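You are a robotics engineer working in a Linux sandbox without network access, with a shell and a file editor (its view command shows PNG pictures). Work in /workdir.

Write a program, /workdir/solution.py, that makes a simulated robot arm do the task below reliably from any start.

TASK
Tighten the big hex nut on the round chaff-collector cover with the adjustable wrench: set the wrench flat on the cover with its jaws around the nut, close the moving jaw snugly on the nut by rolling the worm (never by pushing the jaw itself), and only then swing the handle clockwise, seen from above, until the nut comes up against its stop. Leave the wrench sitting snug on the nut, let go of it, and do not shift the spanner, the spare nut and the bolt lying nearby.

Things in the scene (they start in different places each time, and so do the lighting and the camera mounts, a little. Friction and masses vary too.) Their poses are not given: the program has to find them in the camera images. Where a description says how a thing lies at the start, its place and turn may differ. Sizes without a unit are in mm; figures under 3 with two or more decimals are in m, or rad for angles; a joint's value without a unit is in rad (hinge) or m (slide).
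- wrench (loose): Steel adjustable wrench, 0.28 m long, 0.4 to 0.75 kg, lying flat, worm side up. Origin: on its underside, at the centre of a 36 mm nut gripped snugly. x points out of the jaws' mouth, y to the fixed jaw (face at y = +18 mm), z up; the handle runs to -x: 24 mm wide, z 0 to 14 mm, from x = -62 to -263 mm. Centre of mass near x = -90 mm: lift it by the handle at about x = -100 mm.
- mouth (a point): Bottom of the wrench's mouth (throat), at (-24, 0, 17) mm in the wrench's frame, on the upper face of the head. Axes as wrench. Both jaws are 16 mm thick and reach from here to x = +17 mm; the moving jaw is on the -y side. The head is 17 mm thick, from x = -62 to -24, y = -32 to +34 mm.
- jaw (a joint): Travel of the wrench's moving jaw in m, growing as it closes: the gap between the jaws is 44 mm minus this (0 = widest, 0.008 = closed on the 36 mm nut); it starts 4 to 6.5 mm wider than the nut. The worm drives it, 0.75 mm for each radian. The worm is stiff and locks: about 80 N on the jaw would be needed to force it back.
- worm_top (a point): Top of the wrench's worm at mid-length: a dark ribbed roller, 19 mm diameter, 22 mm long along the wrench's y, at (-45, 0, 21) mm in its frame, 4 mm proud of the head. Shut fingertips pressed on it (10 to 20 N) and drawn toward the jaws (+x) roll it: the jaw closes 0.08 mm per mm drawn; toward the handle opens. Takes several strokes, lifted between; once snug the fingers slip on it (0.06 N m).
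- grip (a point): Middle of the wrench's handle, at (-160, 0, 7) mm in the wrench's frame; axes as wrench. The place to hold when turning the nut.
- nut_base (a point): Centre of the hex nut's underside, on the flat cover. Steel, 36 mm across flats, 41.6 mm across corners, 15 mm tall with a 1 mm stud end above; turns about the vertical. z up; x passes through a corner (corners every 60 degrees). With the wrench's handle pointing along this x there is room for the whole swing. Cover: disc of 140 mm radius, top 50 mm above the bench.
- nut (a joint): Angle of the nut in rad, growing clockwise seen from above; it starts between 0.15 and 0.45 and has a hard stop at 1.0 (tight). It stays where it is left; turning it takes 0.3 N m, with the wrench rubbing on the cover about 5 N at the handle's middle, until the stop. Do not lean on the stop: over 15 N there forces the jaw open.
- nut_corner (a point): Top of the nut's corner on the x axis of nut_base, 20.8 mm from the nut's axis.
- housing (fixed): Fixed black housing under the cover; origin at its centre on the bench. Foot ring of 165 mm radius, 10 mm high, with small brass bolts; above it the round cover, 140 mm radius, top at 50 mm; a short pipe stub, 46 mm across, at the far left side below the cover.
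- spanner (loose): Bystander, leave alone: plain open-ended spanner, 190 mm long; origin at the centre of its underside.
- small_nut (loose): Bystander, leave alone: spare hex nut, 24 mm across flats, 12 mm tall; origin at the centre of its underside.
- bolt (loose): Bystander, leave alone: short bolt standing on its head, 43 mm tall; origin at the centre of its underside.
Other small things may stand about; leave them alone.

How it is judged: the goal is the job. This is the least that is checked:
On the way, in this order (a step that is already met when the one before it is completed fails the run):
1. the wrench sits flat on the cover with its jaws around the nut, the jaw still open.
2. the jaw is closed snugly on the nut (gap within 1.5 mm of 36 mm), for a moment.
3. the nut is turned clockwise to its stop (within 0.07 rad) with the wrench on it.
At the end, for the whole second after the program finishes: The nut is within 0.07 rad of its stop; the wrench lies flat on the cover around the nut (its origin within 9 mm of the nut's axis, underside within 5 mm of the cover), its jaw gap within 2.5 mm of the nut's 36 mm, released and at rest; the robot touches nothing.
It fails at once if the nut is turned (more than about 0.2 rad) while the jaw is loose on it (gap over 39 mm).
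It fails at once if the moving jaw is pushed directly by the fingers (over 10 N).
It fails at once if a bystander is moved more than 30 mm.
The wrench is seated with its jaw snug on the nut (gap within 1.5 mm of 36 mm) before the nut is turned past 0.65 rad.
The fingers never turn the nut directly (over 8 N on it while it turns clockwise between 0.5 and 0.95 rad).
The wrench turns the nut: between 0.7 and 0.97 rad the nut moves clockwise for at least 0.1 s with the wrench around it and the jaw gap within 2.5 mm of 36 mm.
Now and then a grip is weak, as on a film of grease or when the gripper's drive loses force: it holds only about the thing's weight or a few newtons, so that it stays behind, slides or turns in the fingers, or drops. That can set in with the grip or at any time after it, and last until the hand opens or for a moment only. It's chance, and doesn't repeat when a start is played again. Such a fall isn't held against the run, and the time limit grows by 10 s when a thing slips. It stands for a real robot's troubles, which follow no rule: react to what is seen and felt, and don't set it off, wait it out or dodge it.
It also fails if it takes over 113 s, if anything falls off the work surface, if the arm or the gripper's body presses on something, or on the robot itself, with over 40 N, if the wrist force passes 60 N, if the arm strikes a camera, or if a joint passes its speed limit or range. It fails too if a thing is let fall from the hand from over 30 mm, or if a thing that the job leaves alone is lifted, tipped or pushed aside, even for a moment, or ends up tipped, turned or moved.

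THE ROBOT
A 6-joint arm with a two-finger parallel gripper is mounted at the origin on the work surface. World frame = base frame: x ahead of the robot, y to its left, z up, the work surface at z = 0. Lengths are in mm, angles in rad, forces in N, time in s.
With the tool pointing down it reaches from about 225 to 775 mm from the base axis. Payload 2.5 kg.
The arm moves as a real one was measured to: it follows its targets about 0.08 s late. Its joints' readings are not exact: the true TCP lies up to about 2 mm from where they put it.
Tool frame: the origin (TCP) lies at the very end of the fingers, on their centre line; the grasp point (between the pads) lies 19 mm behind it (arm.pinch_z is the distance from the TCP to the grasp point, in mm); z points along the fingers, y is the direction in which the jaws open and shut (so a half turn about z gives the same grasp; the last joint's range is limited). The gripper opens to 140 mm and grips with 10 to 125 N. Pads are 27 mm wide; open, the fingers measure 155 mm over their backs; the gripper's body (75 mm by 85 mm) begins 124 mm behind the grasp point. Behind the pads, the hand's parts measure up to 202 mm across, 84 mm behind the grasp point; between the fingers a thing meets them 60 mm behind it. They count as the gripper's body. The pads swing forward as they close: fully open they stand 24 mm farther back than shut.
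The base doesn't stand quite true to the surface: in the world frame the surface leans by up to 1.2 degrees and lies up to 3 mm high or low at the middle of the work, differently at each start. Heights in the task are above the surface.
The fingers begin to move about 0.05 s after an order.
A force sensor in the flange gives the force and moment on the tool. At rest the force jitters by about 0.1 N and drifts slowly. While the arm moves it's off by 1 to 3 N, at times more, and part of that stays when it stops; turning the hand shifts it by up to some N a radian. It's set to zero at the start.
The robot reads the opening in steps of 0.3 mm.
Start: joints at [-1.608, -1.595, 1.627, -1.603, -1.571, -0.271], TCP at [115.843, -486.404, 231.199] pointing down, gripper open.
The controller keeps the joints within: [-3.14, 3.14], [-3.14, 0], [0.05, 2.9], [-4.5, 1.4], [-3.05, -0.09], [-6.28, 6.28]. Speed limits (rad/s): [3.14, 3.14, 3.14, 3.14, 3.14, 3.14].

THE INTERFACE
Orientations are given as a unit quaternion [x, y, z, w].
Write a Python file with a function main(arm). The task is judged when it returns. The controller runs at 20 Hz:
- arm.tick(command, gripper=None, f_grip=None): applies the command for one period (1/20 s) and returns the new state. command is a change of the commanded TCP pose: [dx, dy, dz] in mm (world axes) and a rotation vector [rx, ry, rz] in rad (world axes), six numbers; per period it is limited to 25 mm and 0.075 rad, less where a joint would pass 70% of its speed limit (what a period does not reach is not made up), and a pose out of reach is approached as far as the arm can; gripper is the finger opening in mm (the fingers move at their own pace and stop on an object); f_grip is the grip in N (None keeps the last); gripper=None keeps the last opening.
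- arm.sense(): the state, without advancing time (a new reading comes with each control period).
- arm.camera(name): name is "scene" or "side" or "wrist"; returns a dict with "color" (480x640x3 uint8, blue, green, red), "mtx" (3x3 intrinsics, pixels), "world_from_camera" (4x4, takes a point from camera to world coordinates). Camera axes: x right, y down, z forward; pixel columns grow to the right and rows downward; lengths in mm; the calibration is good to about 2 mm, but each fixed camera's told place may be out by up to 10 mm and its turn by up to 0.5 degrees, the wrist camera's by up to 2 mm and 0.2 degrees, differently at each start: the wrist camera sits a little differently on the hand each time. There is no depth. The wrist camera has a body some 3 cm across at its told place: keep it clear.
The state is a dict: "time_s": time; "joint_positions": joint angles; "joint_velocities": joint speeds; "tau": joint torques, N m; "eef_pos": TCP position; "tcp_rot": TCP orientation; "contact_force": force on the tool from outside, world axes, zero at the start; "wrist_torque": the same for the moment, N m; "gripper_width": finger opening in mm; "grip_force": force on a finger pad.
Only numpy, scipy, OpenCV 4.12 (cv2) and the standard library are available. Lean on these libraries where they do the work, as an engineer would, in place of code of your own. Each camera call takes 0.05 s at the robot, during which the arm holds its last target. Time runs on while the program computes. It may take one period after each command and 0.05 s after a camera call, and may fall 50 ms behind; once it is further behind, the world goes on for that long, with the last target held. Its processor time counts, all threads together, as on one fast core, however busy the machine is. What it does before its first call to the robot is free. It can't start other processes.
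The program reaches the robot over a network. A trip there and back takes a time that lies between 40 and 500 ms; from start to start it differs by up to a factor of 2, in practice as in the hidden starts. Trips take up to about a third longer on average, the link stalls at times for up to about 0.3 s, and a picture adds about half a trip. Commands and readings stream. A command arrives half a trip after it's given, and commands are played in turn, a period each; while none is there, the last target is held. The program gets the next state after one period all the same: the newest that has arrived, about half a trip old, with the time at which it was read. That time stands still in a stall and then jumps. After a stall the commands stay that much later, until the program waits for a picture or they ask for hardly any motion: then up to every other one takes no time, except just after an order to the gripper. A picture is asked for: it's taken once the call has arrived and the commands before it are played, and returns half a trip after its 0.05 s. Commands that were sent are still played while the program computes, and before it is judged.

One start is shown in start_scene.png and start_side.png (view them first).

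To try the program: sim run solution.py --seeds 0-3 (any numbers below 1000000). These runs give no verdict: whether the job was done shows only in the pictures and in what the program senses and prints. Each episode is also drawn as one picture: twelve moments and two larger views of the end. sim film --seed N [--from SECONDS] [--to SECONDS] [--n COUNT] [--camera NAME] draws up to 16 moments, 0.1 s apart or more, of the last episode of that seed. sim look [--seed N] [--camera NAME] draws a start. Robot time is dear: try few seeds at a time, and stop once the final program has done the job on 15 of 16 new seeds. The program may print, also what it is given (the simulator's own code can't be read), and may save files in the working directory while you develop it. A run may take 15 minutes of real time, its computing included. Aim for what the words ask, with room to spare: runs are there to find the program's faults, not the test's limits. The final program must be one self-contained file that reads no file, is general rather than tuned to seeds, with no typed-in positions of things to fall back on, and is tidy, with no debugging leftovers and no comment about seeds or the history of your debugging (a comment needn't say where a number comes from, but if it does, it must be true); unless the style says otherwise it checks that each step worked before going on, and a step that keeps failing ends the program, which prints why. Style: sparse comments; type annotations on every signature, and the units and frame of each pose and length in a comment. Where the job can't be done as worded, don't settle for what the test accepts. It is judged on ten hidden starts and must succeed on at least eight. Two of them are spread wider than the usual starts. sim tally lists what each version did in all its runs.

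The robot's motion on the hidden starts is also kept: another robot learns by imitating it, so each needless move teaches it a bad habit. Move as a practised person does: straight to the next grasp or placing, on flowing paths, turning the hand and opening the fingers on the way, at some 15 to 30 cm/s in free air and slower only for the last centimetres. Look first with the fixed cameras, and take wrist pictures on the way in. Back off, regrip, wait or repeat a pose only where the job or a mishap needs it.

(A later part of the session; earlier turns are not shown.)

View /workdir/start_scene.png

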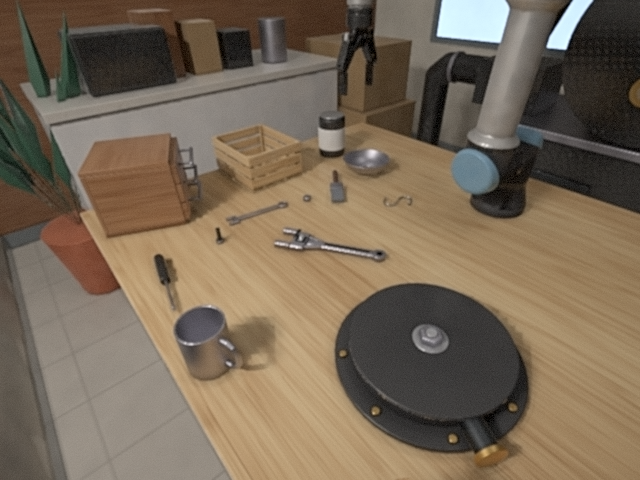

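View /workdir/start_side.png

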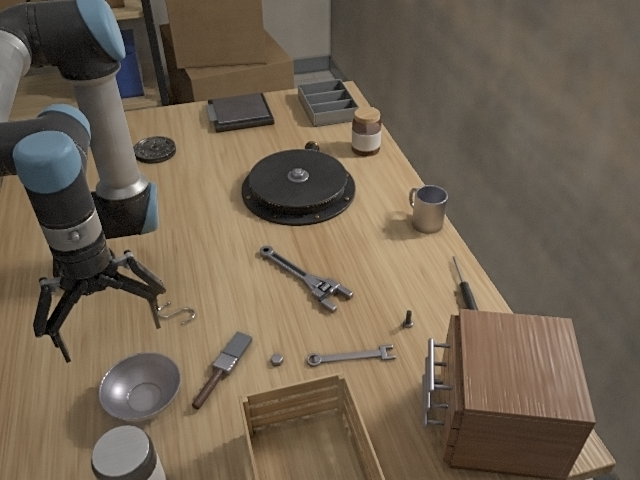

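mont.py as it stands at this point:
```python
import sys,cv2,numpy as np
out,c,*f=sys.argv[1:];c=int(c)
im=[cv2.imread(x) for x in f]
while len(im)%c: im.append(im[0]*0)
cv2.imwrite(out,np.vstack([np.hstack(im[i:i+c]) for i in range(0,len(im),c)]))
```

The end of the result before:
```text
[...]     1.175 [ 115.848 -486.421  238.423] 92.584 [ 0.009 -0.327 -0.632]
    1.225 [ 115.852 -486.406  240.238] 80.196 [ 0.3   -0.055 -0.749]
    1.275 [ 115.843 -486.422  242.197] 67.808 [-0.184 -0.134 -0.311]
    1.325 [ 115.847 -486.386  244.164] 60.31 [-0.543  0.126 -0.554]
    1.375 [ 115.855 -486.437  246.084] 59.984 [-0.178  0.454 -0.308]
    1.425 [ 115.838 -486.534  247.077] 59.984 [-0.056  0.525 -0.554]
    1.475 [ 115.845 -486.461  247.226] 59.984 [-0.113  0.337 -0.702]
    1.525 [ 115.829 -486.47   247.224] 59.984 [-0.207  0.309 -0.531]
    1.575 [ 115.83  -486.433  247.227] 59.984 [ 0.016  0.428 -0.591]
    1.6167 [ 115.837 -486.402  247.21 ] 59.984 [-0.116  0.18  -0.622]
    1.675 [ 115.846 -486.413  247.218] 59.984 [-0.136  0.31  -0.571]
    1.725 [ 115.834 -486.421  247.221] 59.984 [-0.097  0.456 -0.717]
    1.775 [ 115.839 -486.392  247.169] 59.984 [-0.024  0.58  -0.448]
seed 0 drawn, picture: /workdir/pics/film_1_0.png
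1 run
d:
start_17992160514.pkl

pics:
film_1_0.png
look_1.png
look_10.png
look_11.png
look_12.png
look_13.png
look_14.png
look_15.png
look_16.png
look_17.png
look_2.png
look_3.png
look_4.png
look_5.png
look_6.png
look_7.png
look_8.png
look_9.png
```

```bash
cd /workdir; cat > o.py <<E
import pickle,glob,cv2,numpy as np
s,c=pickle.load(open(glob.glob('d/start*')[0],'rb'))
def ortho(c,z,x0=0,x1=900,y0=-650,y1=550,r=1.25):
    X,Y=np.meshgrid(np.arange(x0,x1,r),np.arange(y1,y0,-r))
    T=np.linalg.inv(c['world_from_camera']);P=np.stack([X,Y,X*0+z],-1)@T[:3,:3].T+T[:3,3];P=P@c['mtx'].T
    im=cv2.remap(c['color'],(P[...,0]/P[...,2]).astype('f4'),(P[...,1]/P[...,2]).astype('f4'),cv2.INTER_CUBIC)
    for x in range(x0,x1,100):
      for y in range(-600,y1,100): cv2.circle(im,(int((x-x0)/r),int((y1-y)/r)),2,(0,0,255) if y else (255,0,0),-1)
    return im
cv2.imwrite('m1.png',np.hstack([ortho(c['scene'],10),ortho(c['side'],10)]))
E
python3 o.py
```

View /workdir/m1.png

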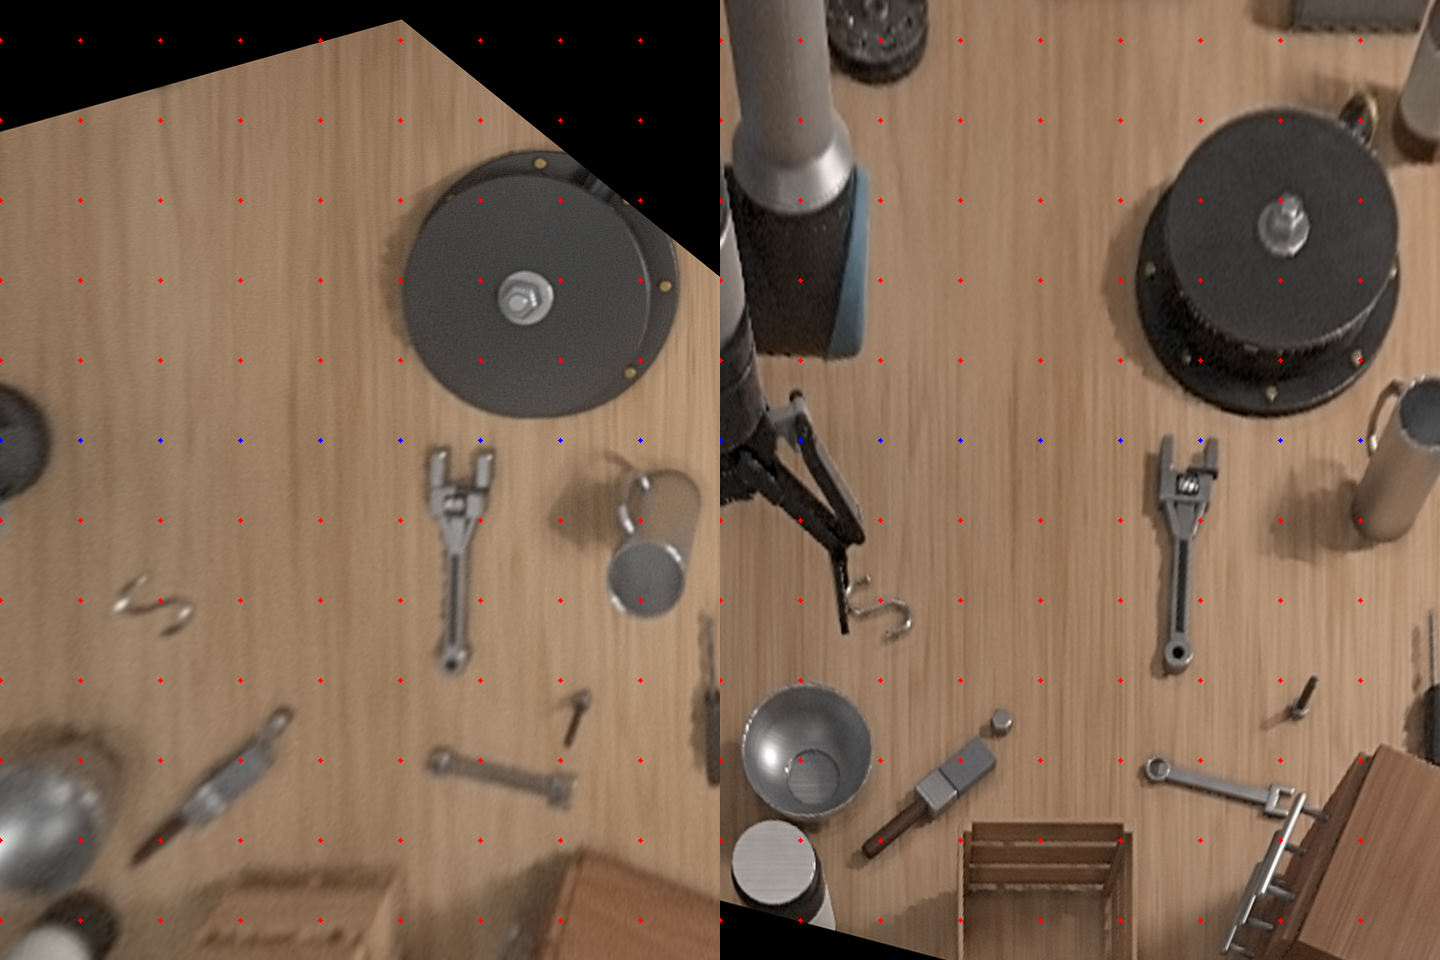

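```bash
cd /workdir; cat > p1.py <<E
import pickle,numpy as np,time
from scipy.spatial.transform import Rotation as R
np.set_printoptions(precision=2,suppress=True)
def main(arm):
    s=arm.sense(); P=[s['eef_pos'].copy(),R.from_quat(s['tcp_rot'])]; out=[]
    def go(p,yaw,T,g=None):
        r=R.from_euler('z',yaw,degrees=True)*R.from_euler('x',np.pi)
        d=np.r_[np.array(p)-P[0],(r*P[1].inv()).as_rotvec()];t=np.linspace(0,1,int(T*20)+1);u=np.diff(3*t*t-2*t**3)
        for k in u: s=arm.tick(d*k,gripper=g)
        P[:]=np.array(p,float),r
    def pic(w=6):
        for i in range(w): arm.tick(np.zeros(6))
        c=arm.camera('wrist');out.append((arm.sense(),c));print(arm.sense()['eef_pos'],P[0],c['world_from_camera'][:3,3],arm.sense()['contact_force'])
    go([500,-160,200],60,3.5,60);pic()
    go([580,-125,130],88,1.5);pic(0);pic()
    go([580,-125,40],88,1);pic()
    go([580,-125,15],88,1);pic()
    f0=arm.sense()['contact_force'][2]
    for i in range(100):
        s=arm.tick([0,0,-.3,0,0,0]);P[0][2]-=.3
        if s['contact_force'][2]-f0>3:break
    for i in range(8):
        print(s['eef_pos'],P[0],s['contact_force'],s['gripper_width']);s=arm.tick(np.zeros(6))
    go([580,-125,40],88,1,60)
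    go([578,-260,40],88,1,60);pic()
    go([580,-70,40],88,1.5,0);pic()
    go([580,-70,130],88,1,60)
    go([600,150,130],30,2,24);pic()
    go([600,150,75],30,1);pic()
    go([645,177,80],30,1,0);pic()
    pickle.dump(out,open('d/p1.pkl','wb'))
E
sim run p1.py --seeds 0; python3 -c "
import pickle,cv2
for i,(s,c) in enumerate(pickle.load(open('d/p1.pkl','rb'))): cv2.imwrite('d/w%d.png'%i,c['color'])"; python3 mont.py m1.png 3 d/w{0,1,2,4,5,6,7,8,9}.png
```

View /workdir/m1.png

```text
seed 0: ran (25.83 s)
  peaks (forces smoothed over 0.04 s; joint_speed as a share of its limit): {'wrist_N': 27.38, 'joint_speed': 0.33}
  printed:
    [ 500.01 -160.02  200.02] [ 500. -160.  200.] [ 547.09 -107.4   423.37] [-6.5  -9.42 -0.53]
    [ 579.99 -124.98  129.96] [ 580. -125.  130.] [596.53 -56.78 353.82] [ -3.93 -11.02  -0.01]
    [ 580.03 -125.01  130.02] [ 580. -125.  130.] [596.88 -56.46 353.37] [ -3.92 -11.02  -0.05]
    [ 580.01 -125.02   40.02] [ 580. -125.   40.] [596.88 -56.46 263.36] [ -3.55 -10.64   0.  ]
    [ 579.99 -125.02   15.  ] [ 580. -125.   15.] [596.88 -56.46 238.37] [ -3.83 -11.03   0.45]
    [ 580.08 -125.05   -1.46] [ 580. -125.   -3.] [-5.79 -9.6   8.55] 59.984
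    [ 580.12 -125.04   -1.51] [ 580. -125.   -3.] [-7.68 -8.84 13.26] 59.984
    [ 580.15 -125.09   -1.56] [ 580. -125.   -3.] [-9.4  -8.09 17.83] 59.984
    [ 580.18 -125.08   -1.62] [ 580. -125.   -3.] [-11.4   -7.39  22.8 ] 59.984
    [ 580.24 -125.09   -1.65] [ 580. -125.   -3.] [-12.6   -6.46  26.52] 59.984
    [ 580.25 -125.1    -1.64] [ 580. -125.   -3.] [-12.81  -6.64  26.16] 59.984
    [ 580.26 -125.11   -1.62] [ 580. -125.   -3.] [-12.59  -6.52  25.9 ] 59.984
    [ 580.23 -125.1    -1.67] [ 580. -125.   -3.] [-12.75  -6.7   25.51] 59.984
    [ 578.   -260.     40.02] [ 578. -260.   40.] [ 594.87 -191.47  263.36] [ -3.72 -10.7   -0.09]
    [580.   -70.01  40.01] [580. -70.  40.] [596.87  -1.44 263.38] [ -3.78 -11.73  -0.37]
    [600.03 149.97 130.  ] [600. 150. 130.] [667.08 172.02 353.37] [-7.28 -6.43 -0.22]
    [600.   150.01  75.01] [600. 150.  75.] [667.08 172.01 298.37] [-6.63 -6.07  0.27]
    [645.03 176.99  80.03] [645. 177.  80.] [712.08 199.02 303.36] [-7.06 -6.73 -0.47]
seed 0 drawn, picture: /workdir/pics/film_2_0.png
1 run
```

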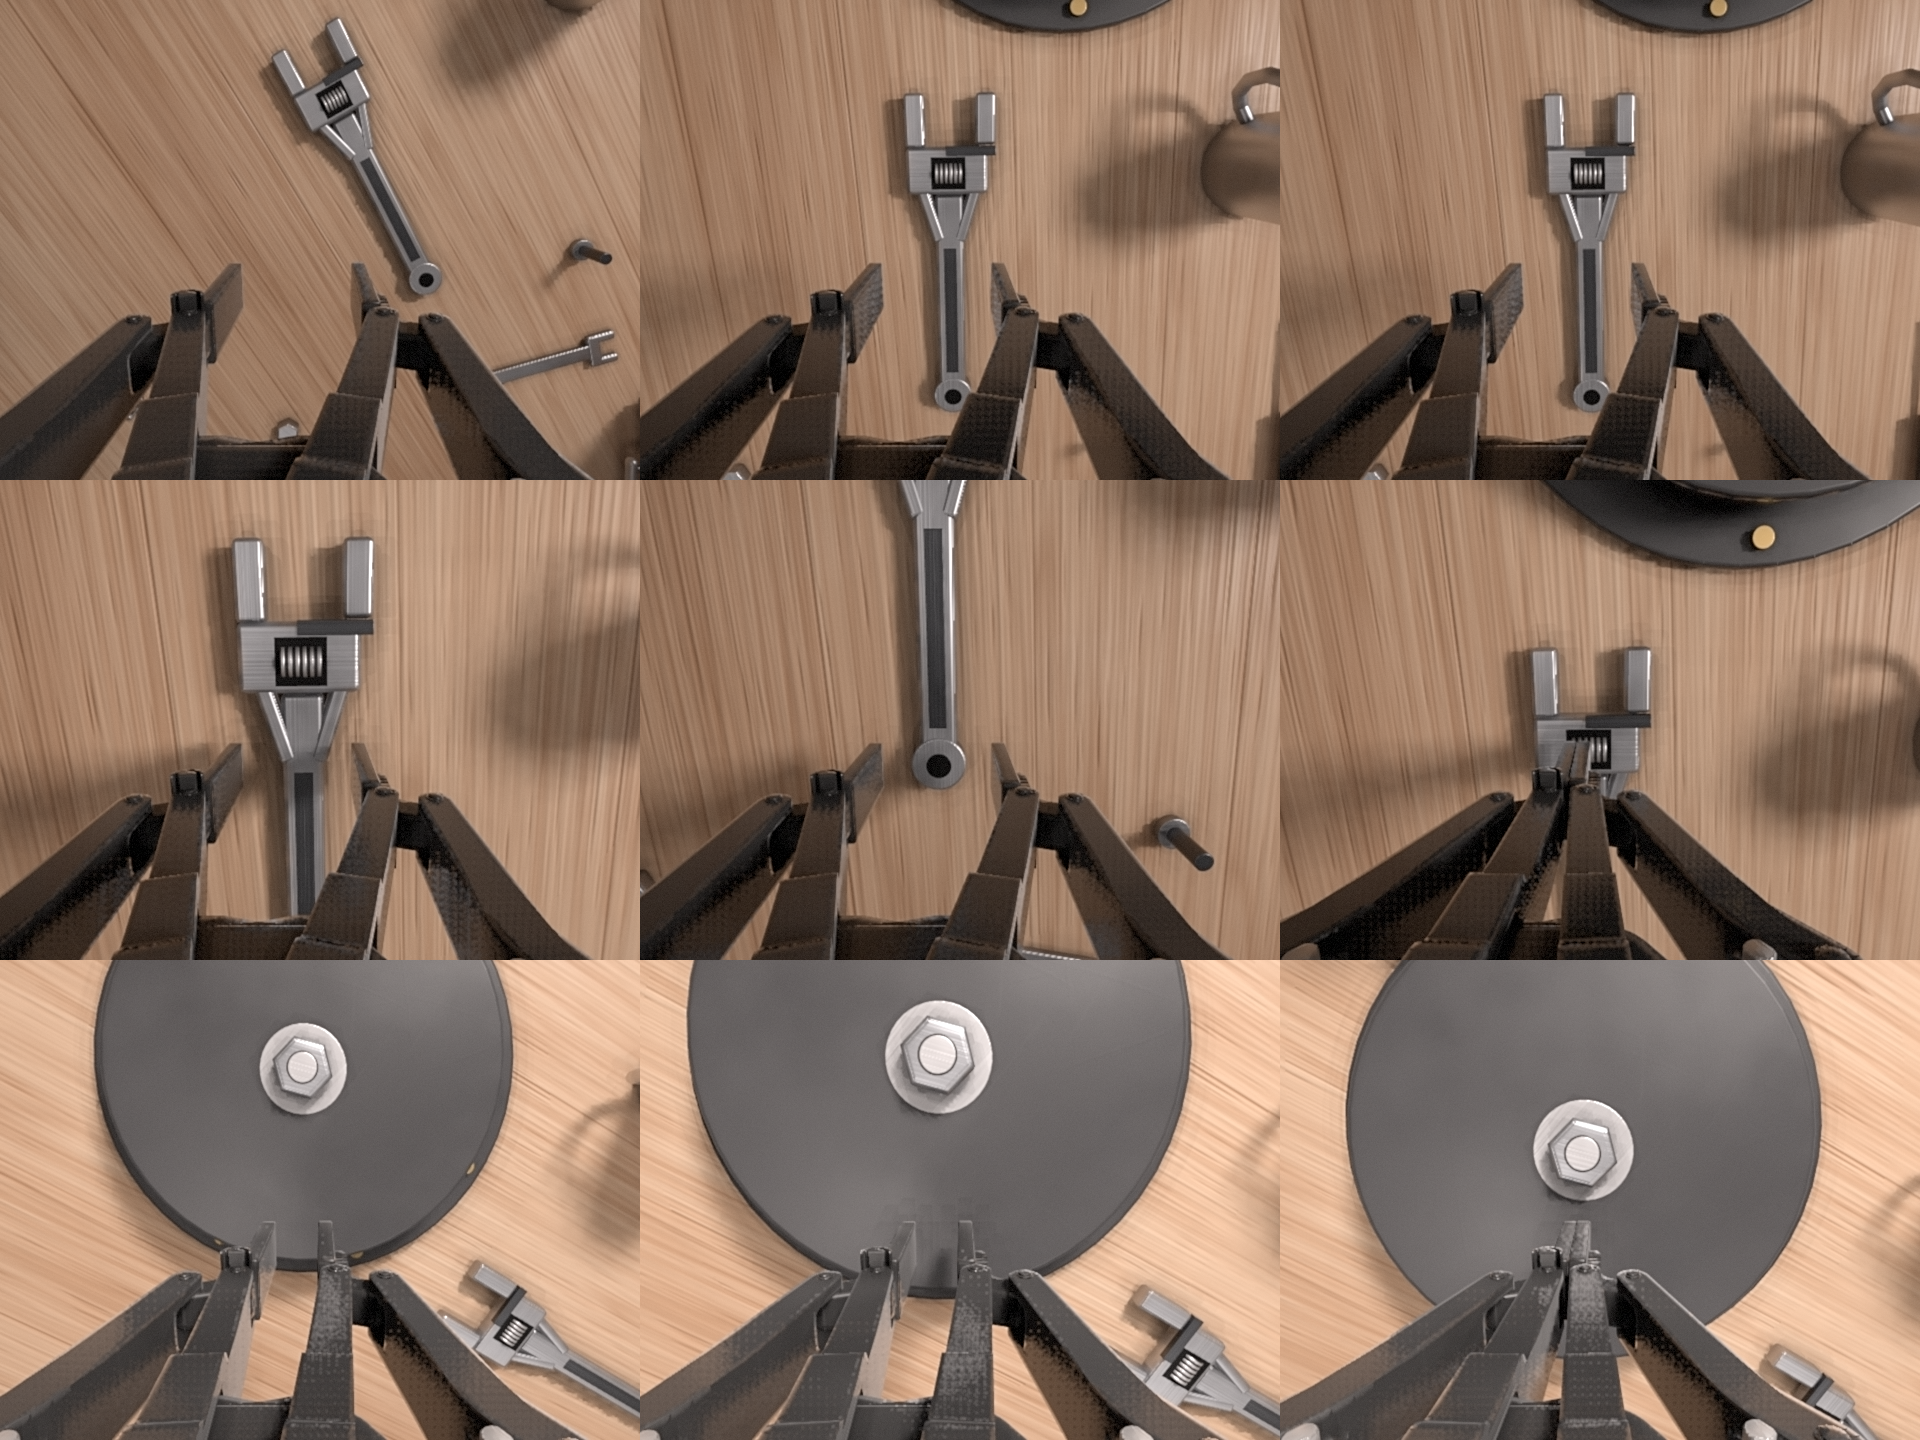

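```bash
cd /workdir; cat > o.py <<E
import pickle,glob,cv2,numpy as np
D=pickle.load(open('d/p1.pkl','rb'))
def tri(obs):
    A=0;b=0
    for i,u in obs:
        c=D[i][1];T=c['world_from_camera'];d=T[:3,:3]@np.linalg.inv(c['mtx'])@[*u,1];d/=np.linalg.norm(d);M=np.eye(3)-np.outer(d,d);A=A+M;b=b+M@T[:3,3]
    return np.linalg.solve(A,b)
h=tri([(0,(426,280)),(2,(311.5,397)),(5,(298,286))]);w=tri([(0,(334.5,99)),(2,(308,173.5)),(4,(300.5,181.5))])
print(h,w,np.linalg.norm(h-w));print(tri([(7,(303,108)),(8,(298.5,97)),(9,(303.5,190))]))
a=np.arctan2(*(w-h)[1::-1]);print(np.degrees(a));ex=np.array([np.cos(a),np.sin(a),0]);ey=np.array([-ex[1],ex[0],0]);o=w+45*ex;o[2]=w[2]-17
def ortho(c,z,x0,x1,y0=-50,y1=50,r=.2,o=o):
    X,Y=np.meshgrid(np.arange(x0,x1,r),np.arange(y1,y0,-r))
    T=np.linalg.inv(c['world_from_camera']);P=(o+X[...,None]*ex+Y[...,None]*ey+[0,0,z])@T[:3,:3].T+T[:3,3];P=P@c['mtx'].T
    im=cv2.remap(c['color'],(P[...,0]/P[...,2]).astype('f4'),(P[...,1]/P[...,2]).astype('f4'),cv2.INTER_CUBIC)
    for x in range(x0,x1,10):
      cv2.putText(im,str(x),(int((x-x0)/r)-12,12),0,.4,(255,0,0))
      for y in range(y0,y1,10): cv2.circle(im,(int((x-x0)/r),int((y1-y)/r)),1,(0,0,255) if y else (0,255,0),-1)
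    return im
cv2.imwrite('m1.png',np.vstack([ortho(D[2][1],15,-290,30),np.hstack([ortho(D[5][1],14,-290,-130),ortho(D[4][1],16.5,-130,30)]),
 np.hstack([ortho(D[i][1],15,-50,x,o=np.array([686,201,52.])) for i,x in((7,50),(8,60),(9,60))])]))
E
python3 o.py
```

View /workdir/m1.png

```text
[ 578.11635606 -269.75573545   15.90453619] [584.4470549  -68.48211439  19.72520466] 201.40939845895133
[689.11402888 199.69211183  55.24795639]
88.19845849753047
```

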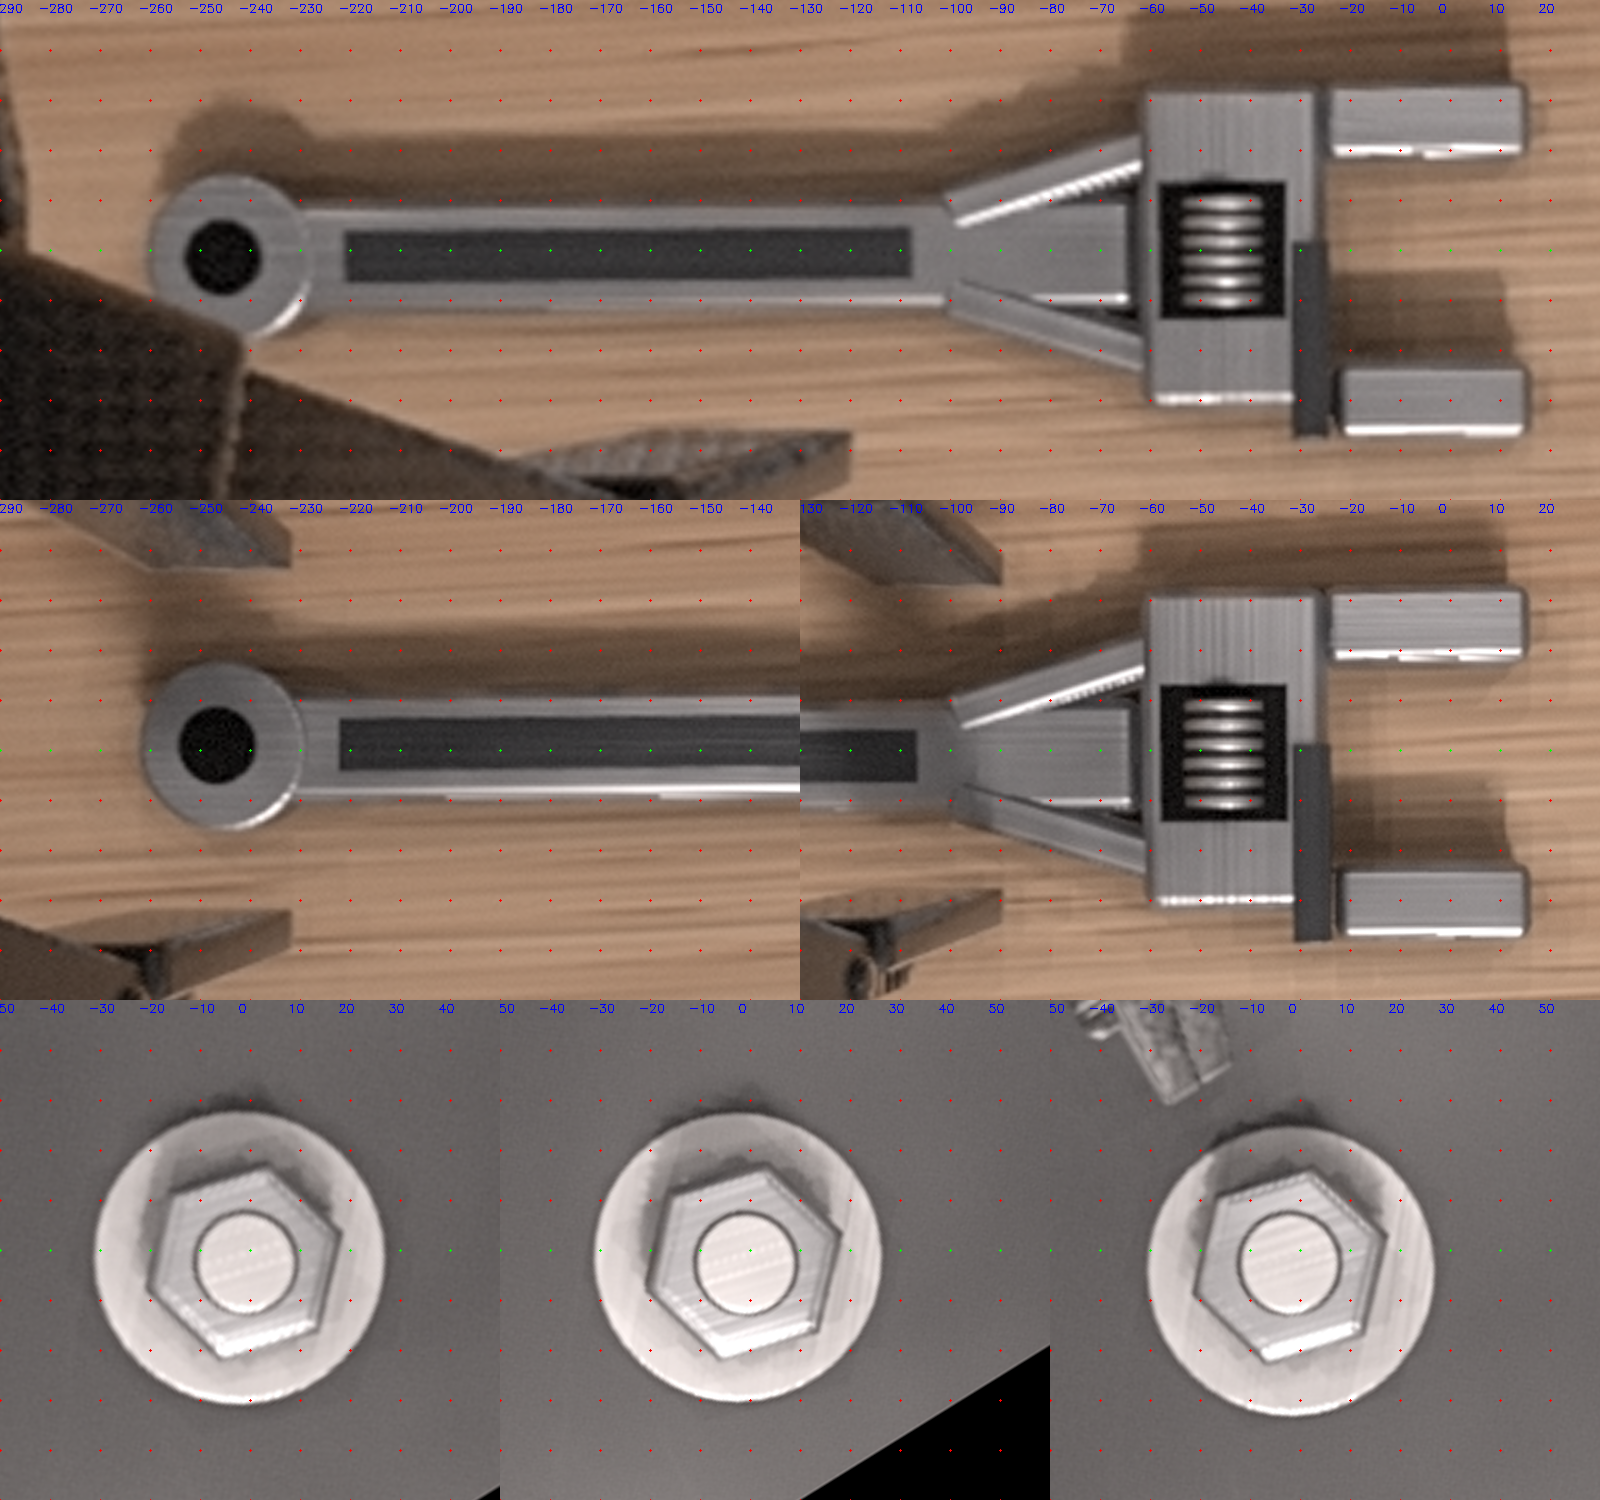

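```bash
cd /workdir; cat > cal.py <<'E'
import pickle,cv2,numpy as np
from scipy.spatial.transform import Rotation as R
from scipy.optimize import least_squares
from scipy.ndimage import map_coordinates,gaussian_filter1d
np.set_printoptions(precision=3,suppress=True,linewidth=150)
D=[c for s,c in pickle.load(open('d/p1.pkl','rb'))]
def line(a,b,z,n,k): 
    p=np.linspace(a,b,k);return np.c_[p,np.full(k,z),np.tile([*n,0],(k,1))]
def circ(c,r,z,s,k):
    t=np.arange(k)*2*np.pi/k;u=np.c_[np.cos(t),np.sin(t)];return np.c_[c+r*u,np.full(k,z),s*u,0*t]
def wm(m):
    wx,wy,i0,i1,iw,hr,sl=m
    return np.vstack([line((-45-wx,-11),(-45-wx,11),17,(-1,0),14),line((-45+wx,4),(-45+wx,11),17,(1,0),8)]+
     [line((a,s*wy),(a+3,s*wy),17,(0,s),4) for s in(1,-1) for a in(-56,-37)]+[line((-218,s*iw),(-112,s*iw),14,(0,s),20) for s in(1,-1)]+
     [line((i0,-3),(i0,3),14,(-1,0),6),line((i1,-3),(i1,3),14,(1,0),6),circ(np.array([-246,0]),hr,14,1,24),line((-30,sl),(-26.5,sl),17,(0,1),5)])
def nm(m): return np.vstack([circ(0,m[0],0,-1,60),circ(0,m[1],16,-1,40)])
def proj(c,P,k):
    T=c['world_from_camera'];q=(P-T[:3,3])@T[:3,:3]+[k[2],k[3],0];u=q[:,:2]/q[:,2:];u=u*(1+k[1]+k[0]*(u*u).sum(1))[:,None];return u*c['mtx'][0,0]+c['mtx'][:2,2]
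def pts(x):
    out=[]
    for i in (0,2,3,4,5,7,8,9):
        if i<7: M=wm(x[6:13]);r=R.from_rotvec(x[3:6]).as_matrix();t=x[:3]
        else: M=nm(x[16:18]);r=np.eye(3);t=x[13:16]
        P=M[:,:3]@r.T+t;u=proj(D[i],P,x[18:]);n=proj(D[i],P+M[:,3:]@r.T,x[18:])-u
        out.append((i,u,n/np.linalg.norm(n,axis=1)[:,None]))
    return out
for w in ([1e4,1e4,1e3,1e3],[1,1,1,1],[1e4,1,1,1]):
  x=np.r_[585.9,-23.5,2.5,0,0,np.radians(88.2),12.5,13.5,-222,-107.5,5.3,7.5,1.5,688.5,200,52,30.5,10,0,0,0,0]
  for rng in (4,3,2,2):
    obs=[]
    for i,u,n in pts(x):
        g=cv2.cvtColor(D[i]['color'],6).astype('f4');s=np.arange(-rng-2,rng+2.01,.1);q=u[:,None]+s[:,None]*n[:,None]
        pr=gaussian_filter1d(map_coordinates(g,[q[...,1],q[...,0]],order=1),6,order=1)[:,20:-20]*10;j=pr.argmax(1);ok=(pr.max(1)>10)&(j>0)&(j<pr.shape[1]-1)&(u[:,1]>8)&(u[:,1]<430)
        obs.append((u+s[20:-20][j][:,None]*n,ok))
    f=lambda x:[((u-o)*n).sum(1)[ok] for (i,u,n),(o,ok) in zip(pts(x),obs)]
    r=least_squares(lambda x:np.r_[np.concatenate(f(x)),x[18:]*w],x,loss='soft_l1',f_scale=.3,x_scale='jac');x=r.x
  print(x,r.cost,[(len(e),round(float(np.median(abs(e))),2)) for e in f(x)])
E
python3 cal.py; (for s in $(seq 8 39); do for c in side scene; do f=$(sim look --seed $s --camera $c | cut -d' ' -f2); cp $f d/look_${c}_$s.png; done; done) ; python3 mont.py m2.png 6 d/look_side_*.png; python3 -c "
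import cv2;cv2.imwrite('m2.png',cv2.resize(cv2.imread('m2.png'),None,fx=.5,fy=.5,interpolation=3))"
```

View /workdir/m2.png

```text
[ 587.233  -24.18     0.109   -0.07    -0.057    1.544   12.679   13.824 -221.867 -107.486    5.472    7.474    1.794  688.476  199.607   54.291
   30.3      9.473    0.      -0.      -0.       0.   ] 63.03031311043844 [(52, 1.72), (119, 0.22), (86, 0.11), (80, 0.19), (38, 0.49), (100, 0.2), (100, 0.2), (100, 1.0)]
[ 587.99   -18.872   -1.43     0.019    0.026    1.546   12.64    13.665 -221.909 -107.737    5.34     7.496    1.787  694.182  200.164   51.968
   30.235    9.461    0.023    0.001   -2.397    5.51 ] 45.86428839891566 [(119, 0.2), (119, 0.3), (86, 0.1), (79, 0.19), (37, 0.71), (100, 0.2), (100, 0.2), (100, 1.0)]
[ 588.183  -18.704   -0.501    0.015    0.02     1.546   12.612   13.624 -221.828 -107.565    5.326    7.499    1.783  694.365  200.217   52.731
   30.299    9.474    0.       0.002   -2.422    5.606] 47.00881899946608 [(119, 0.19), (119, 0.3), (86, 0.1), (79, 0.17), (37, 0.71), (100, 0.29), (100, 0.2), (100, 1.0)]
```

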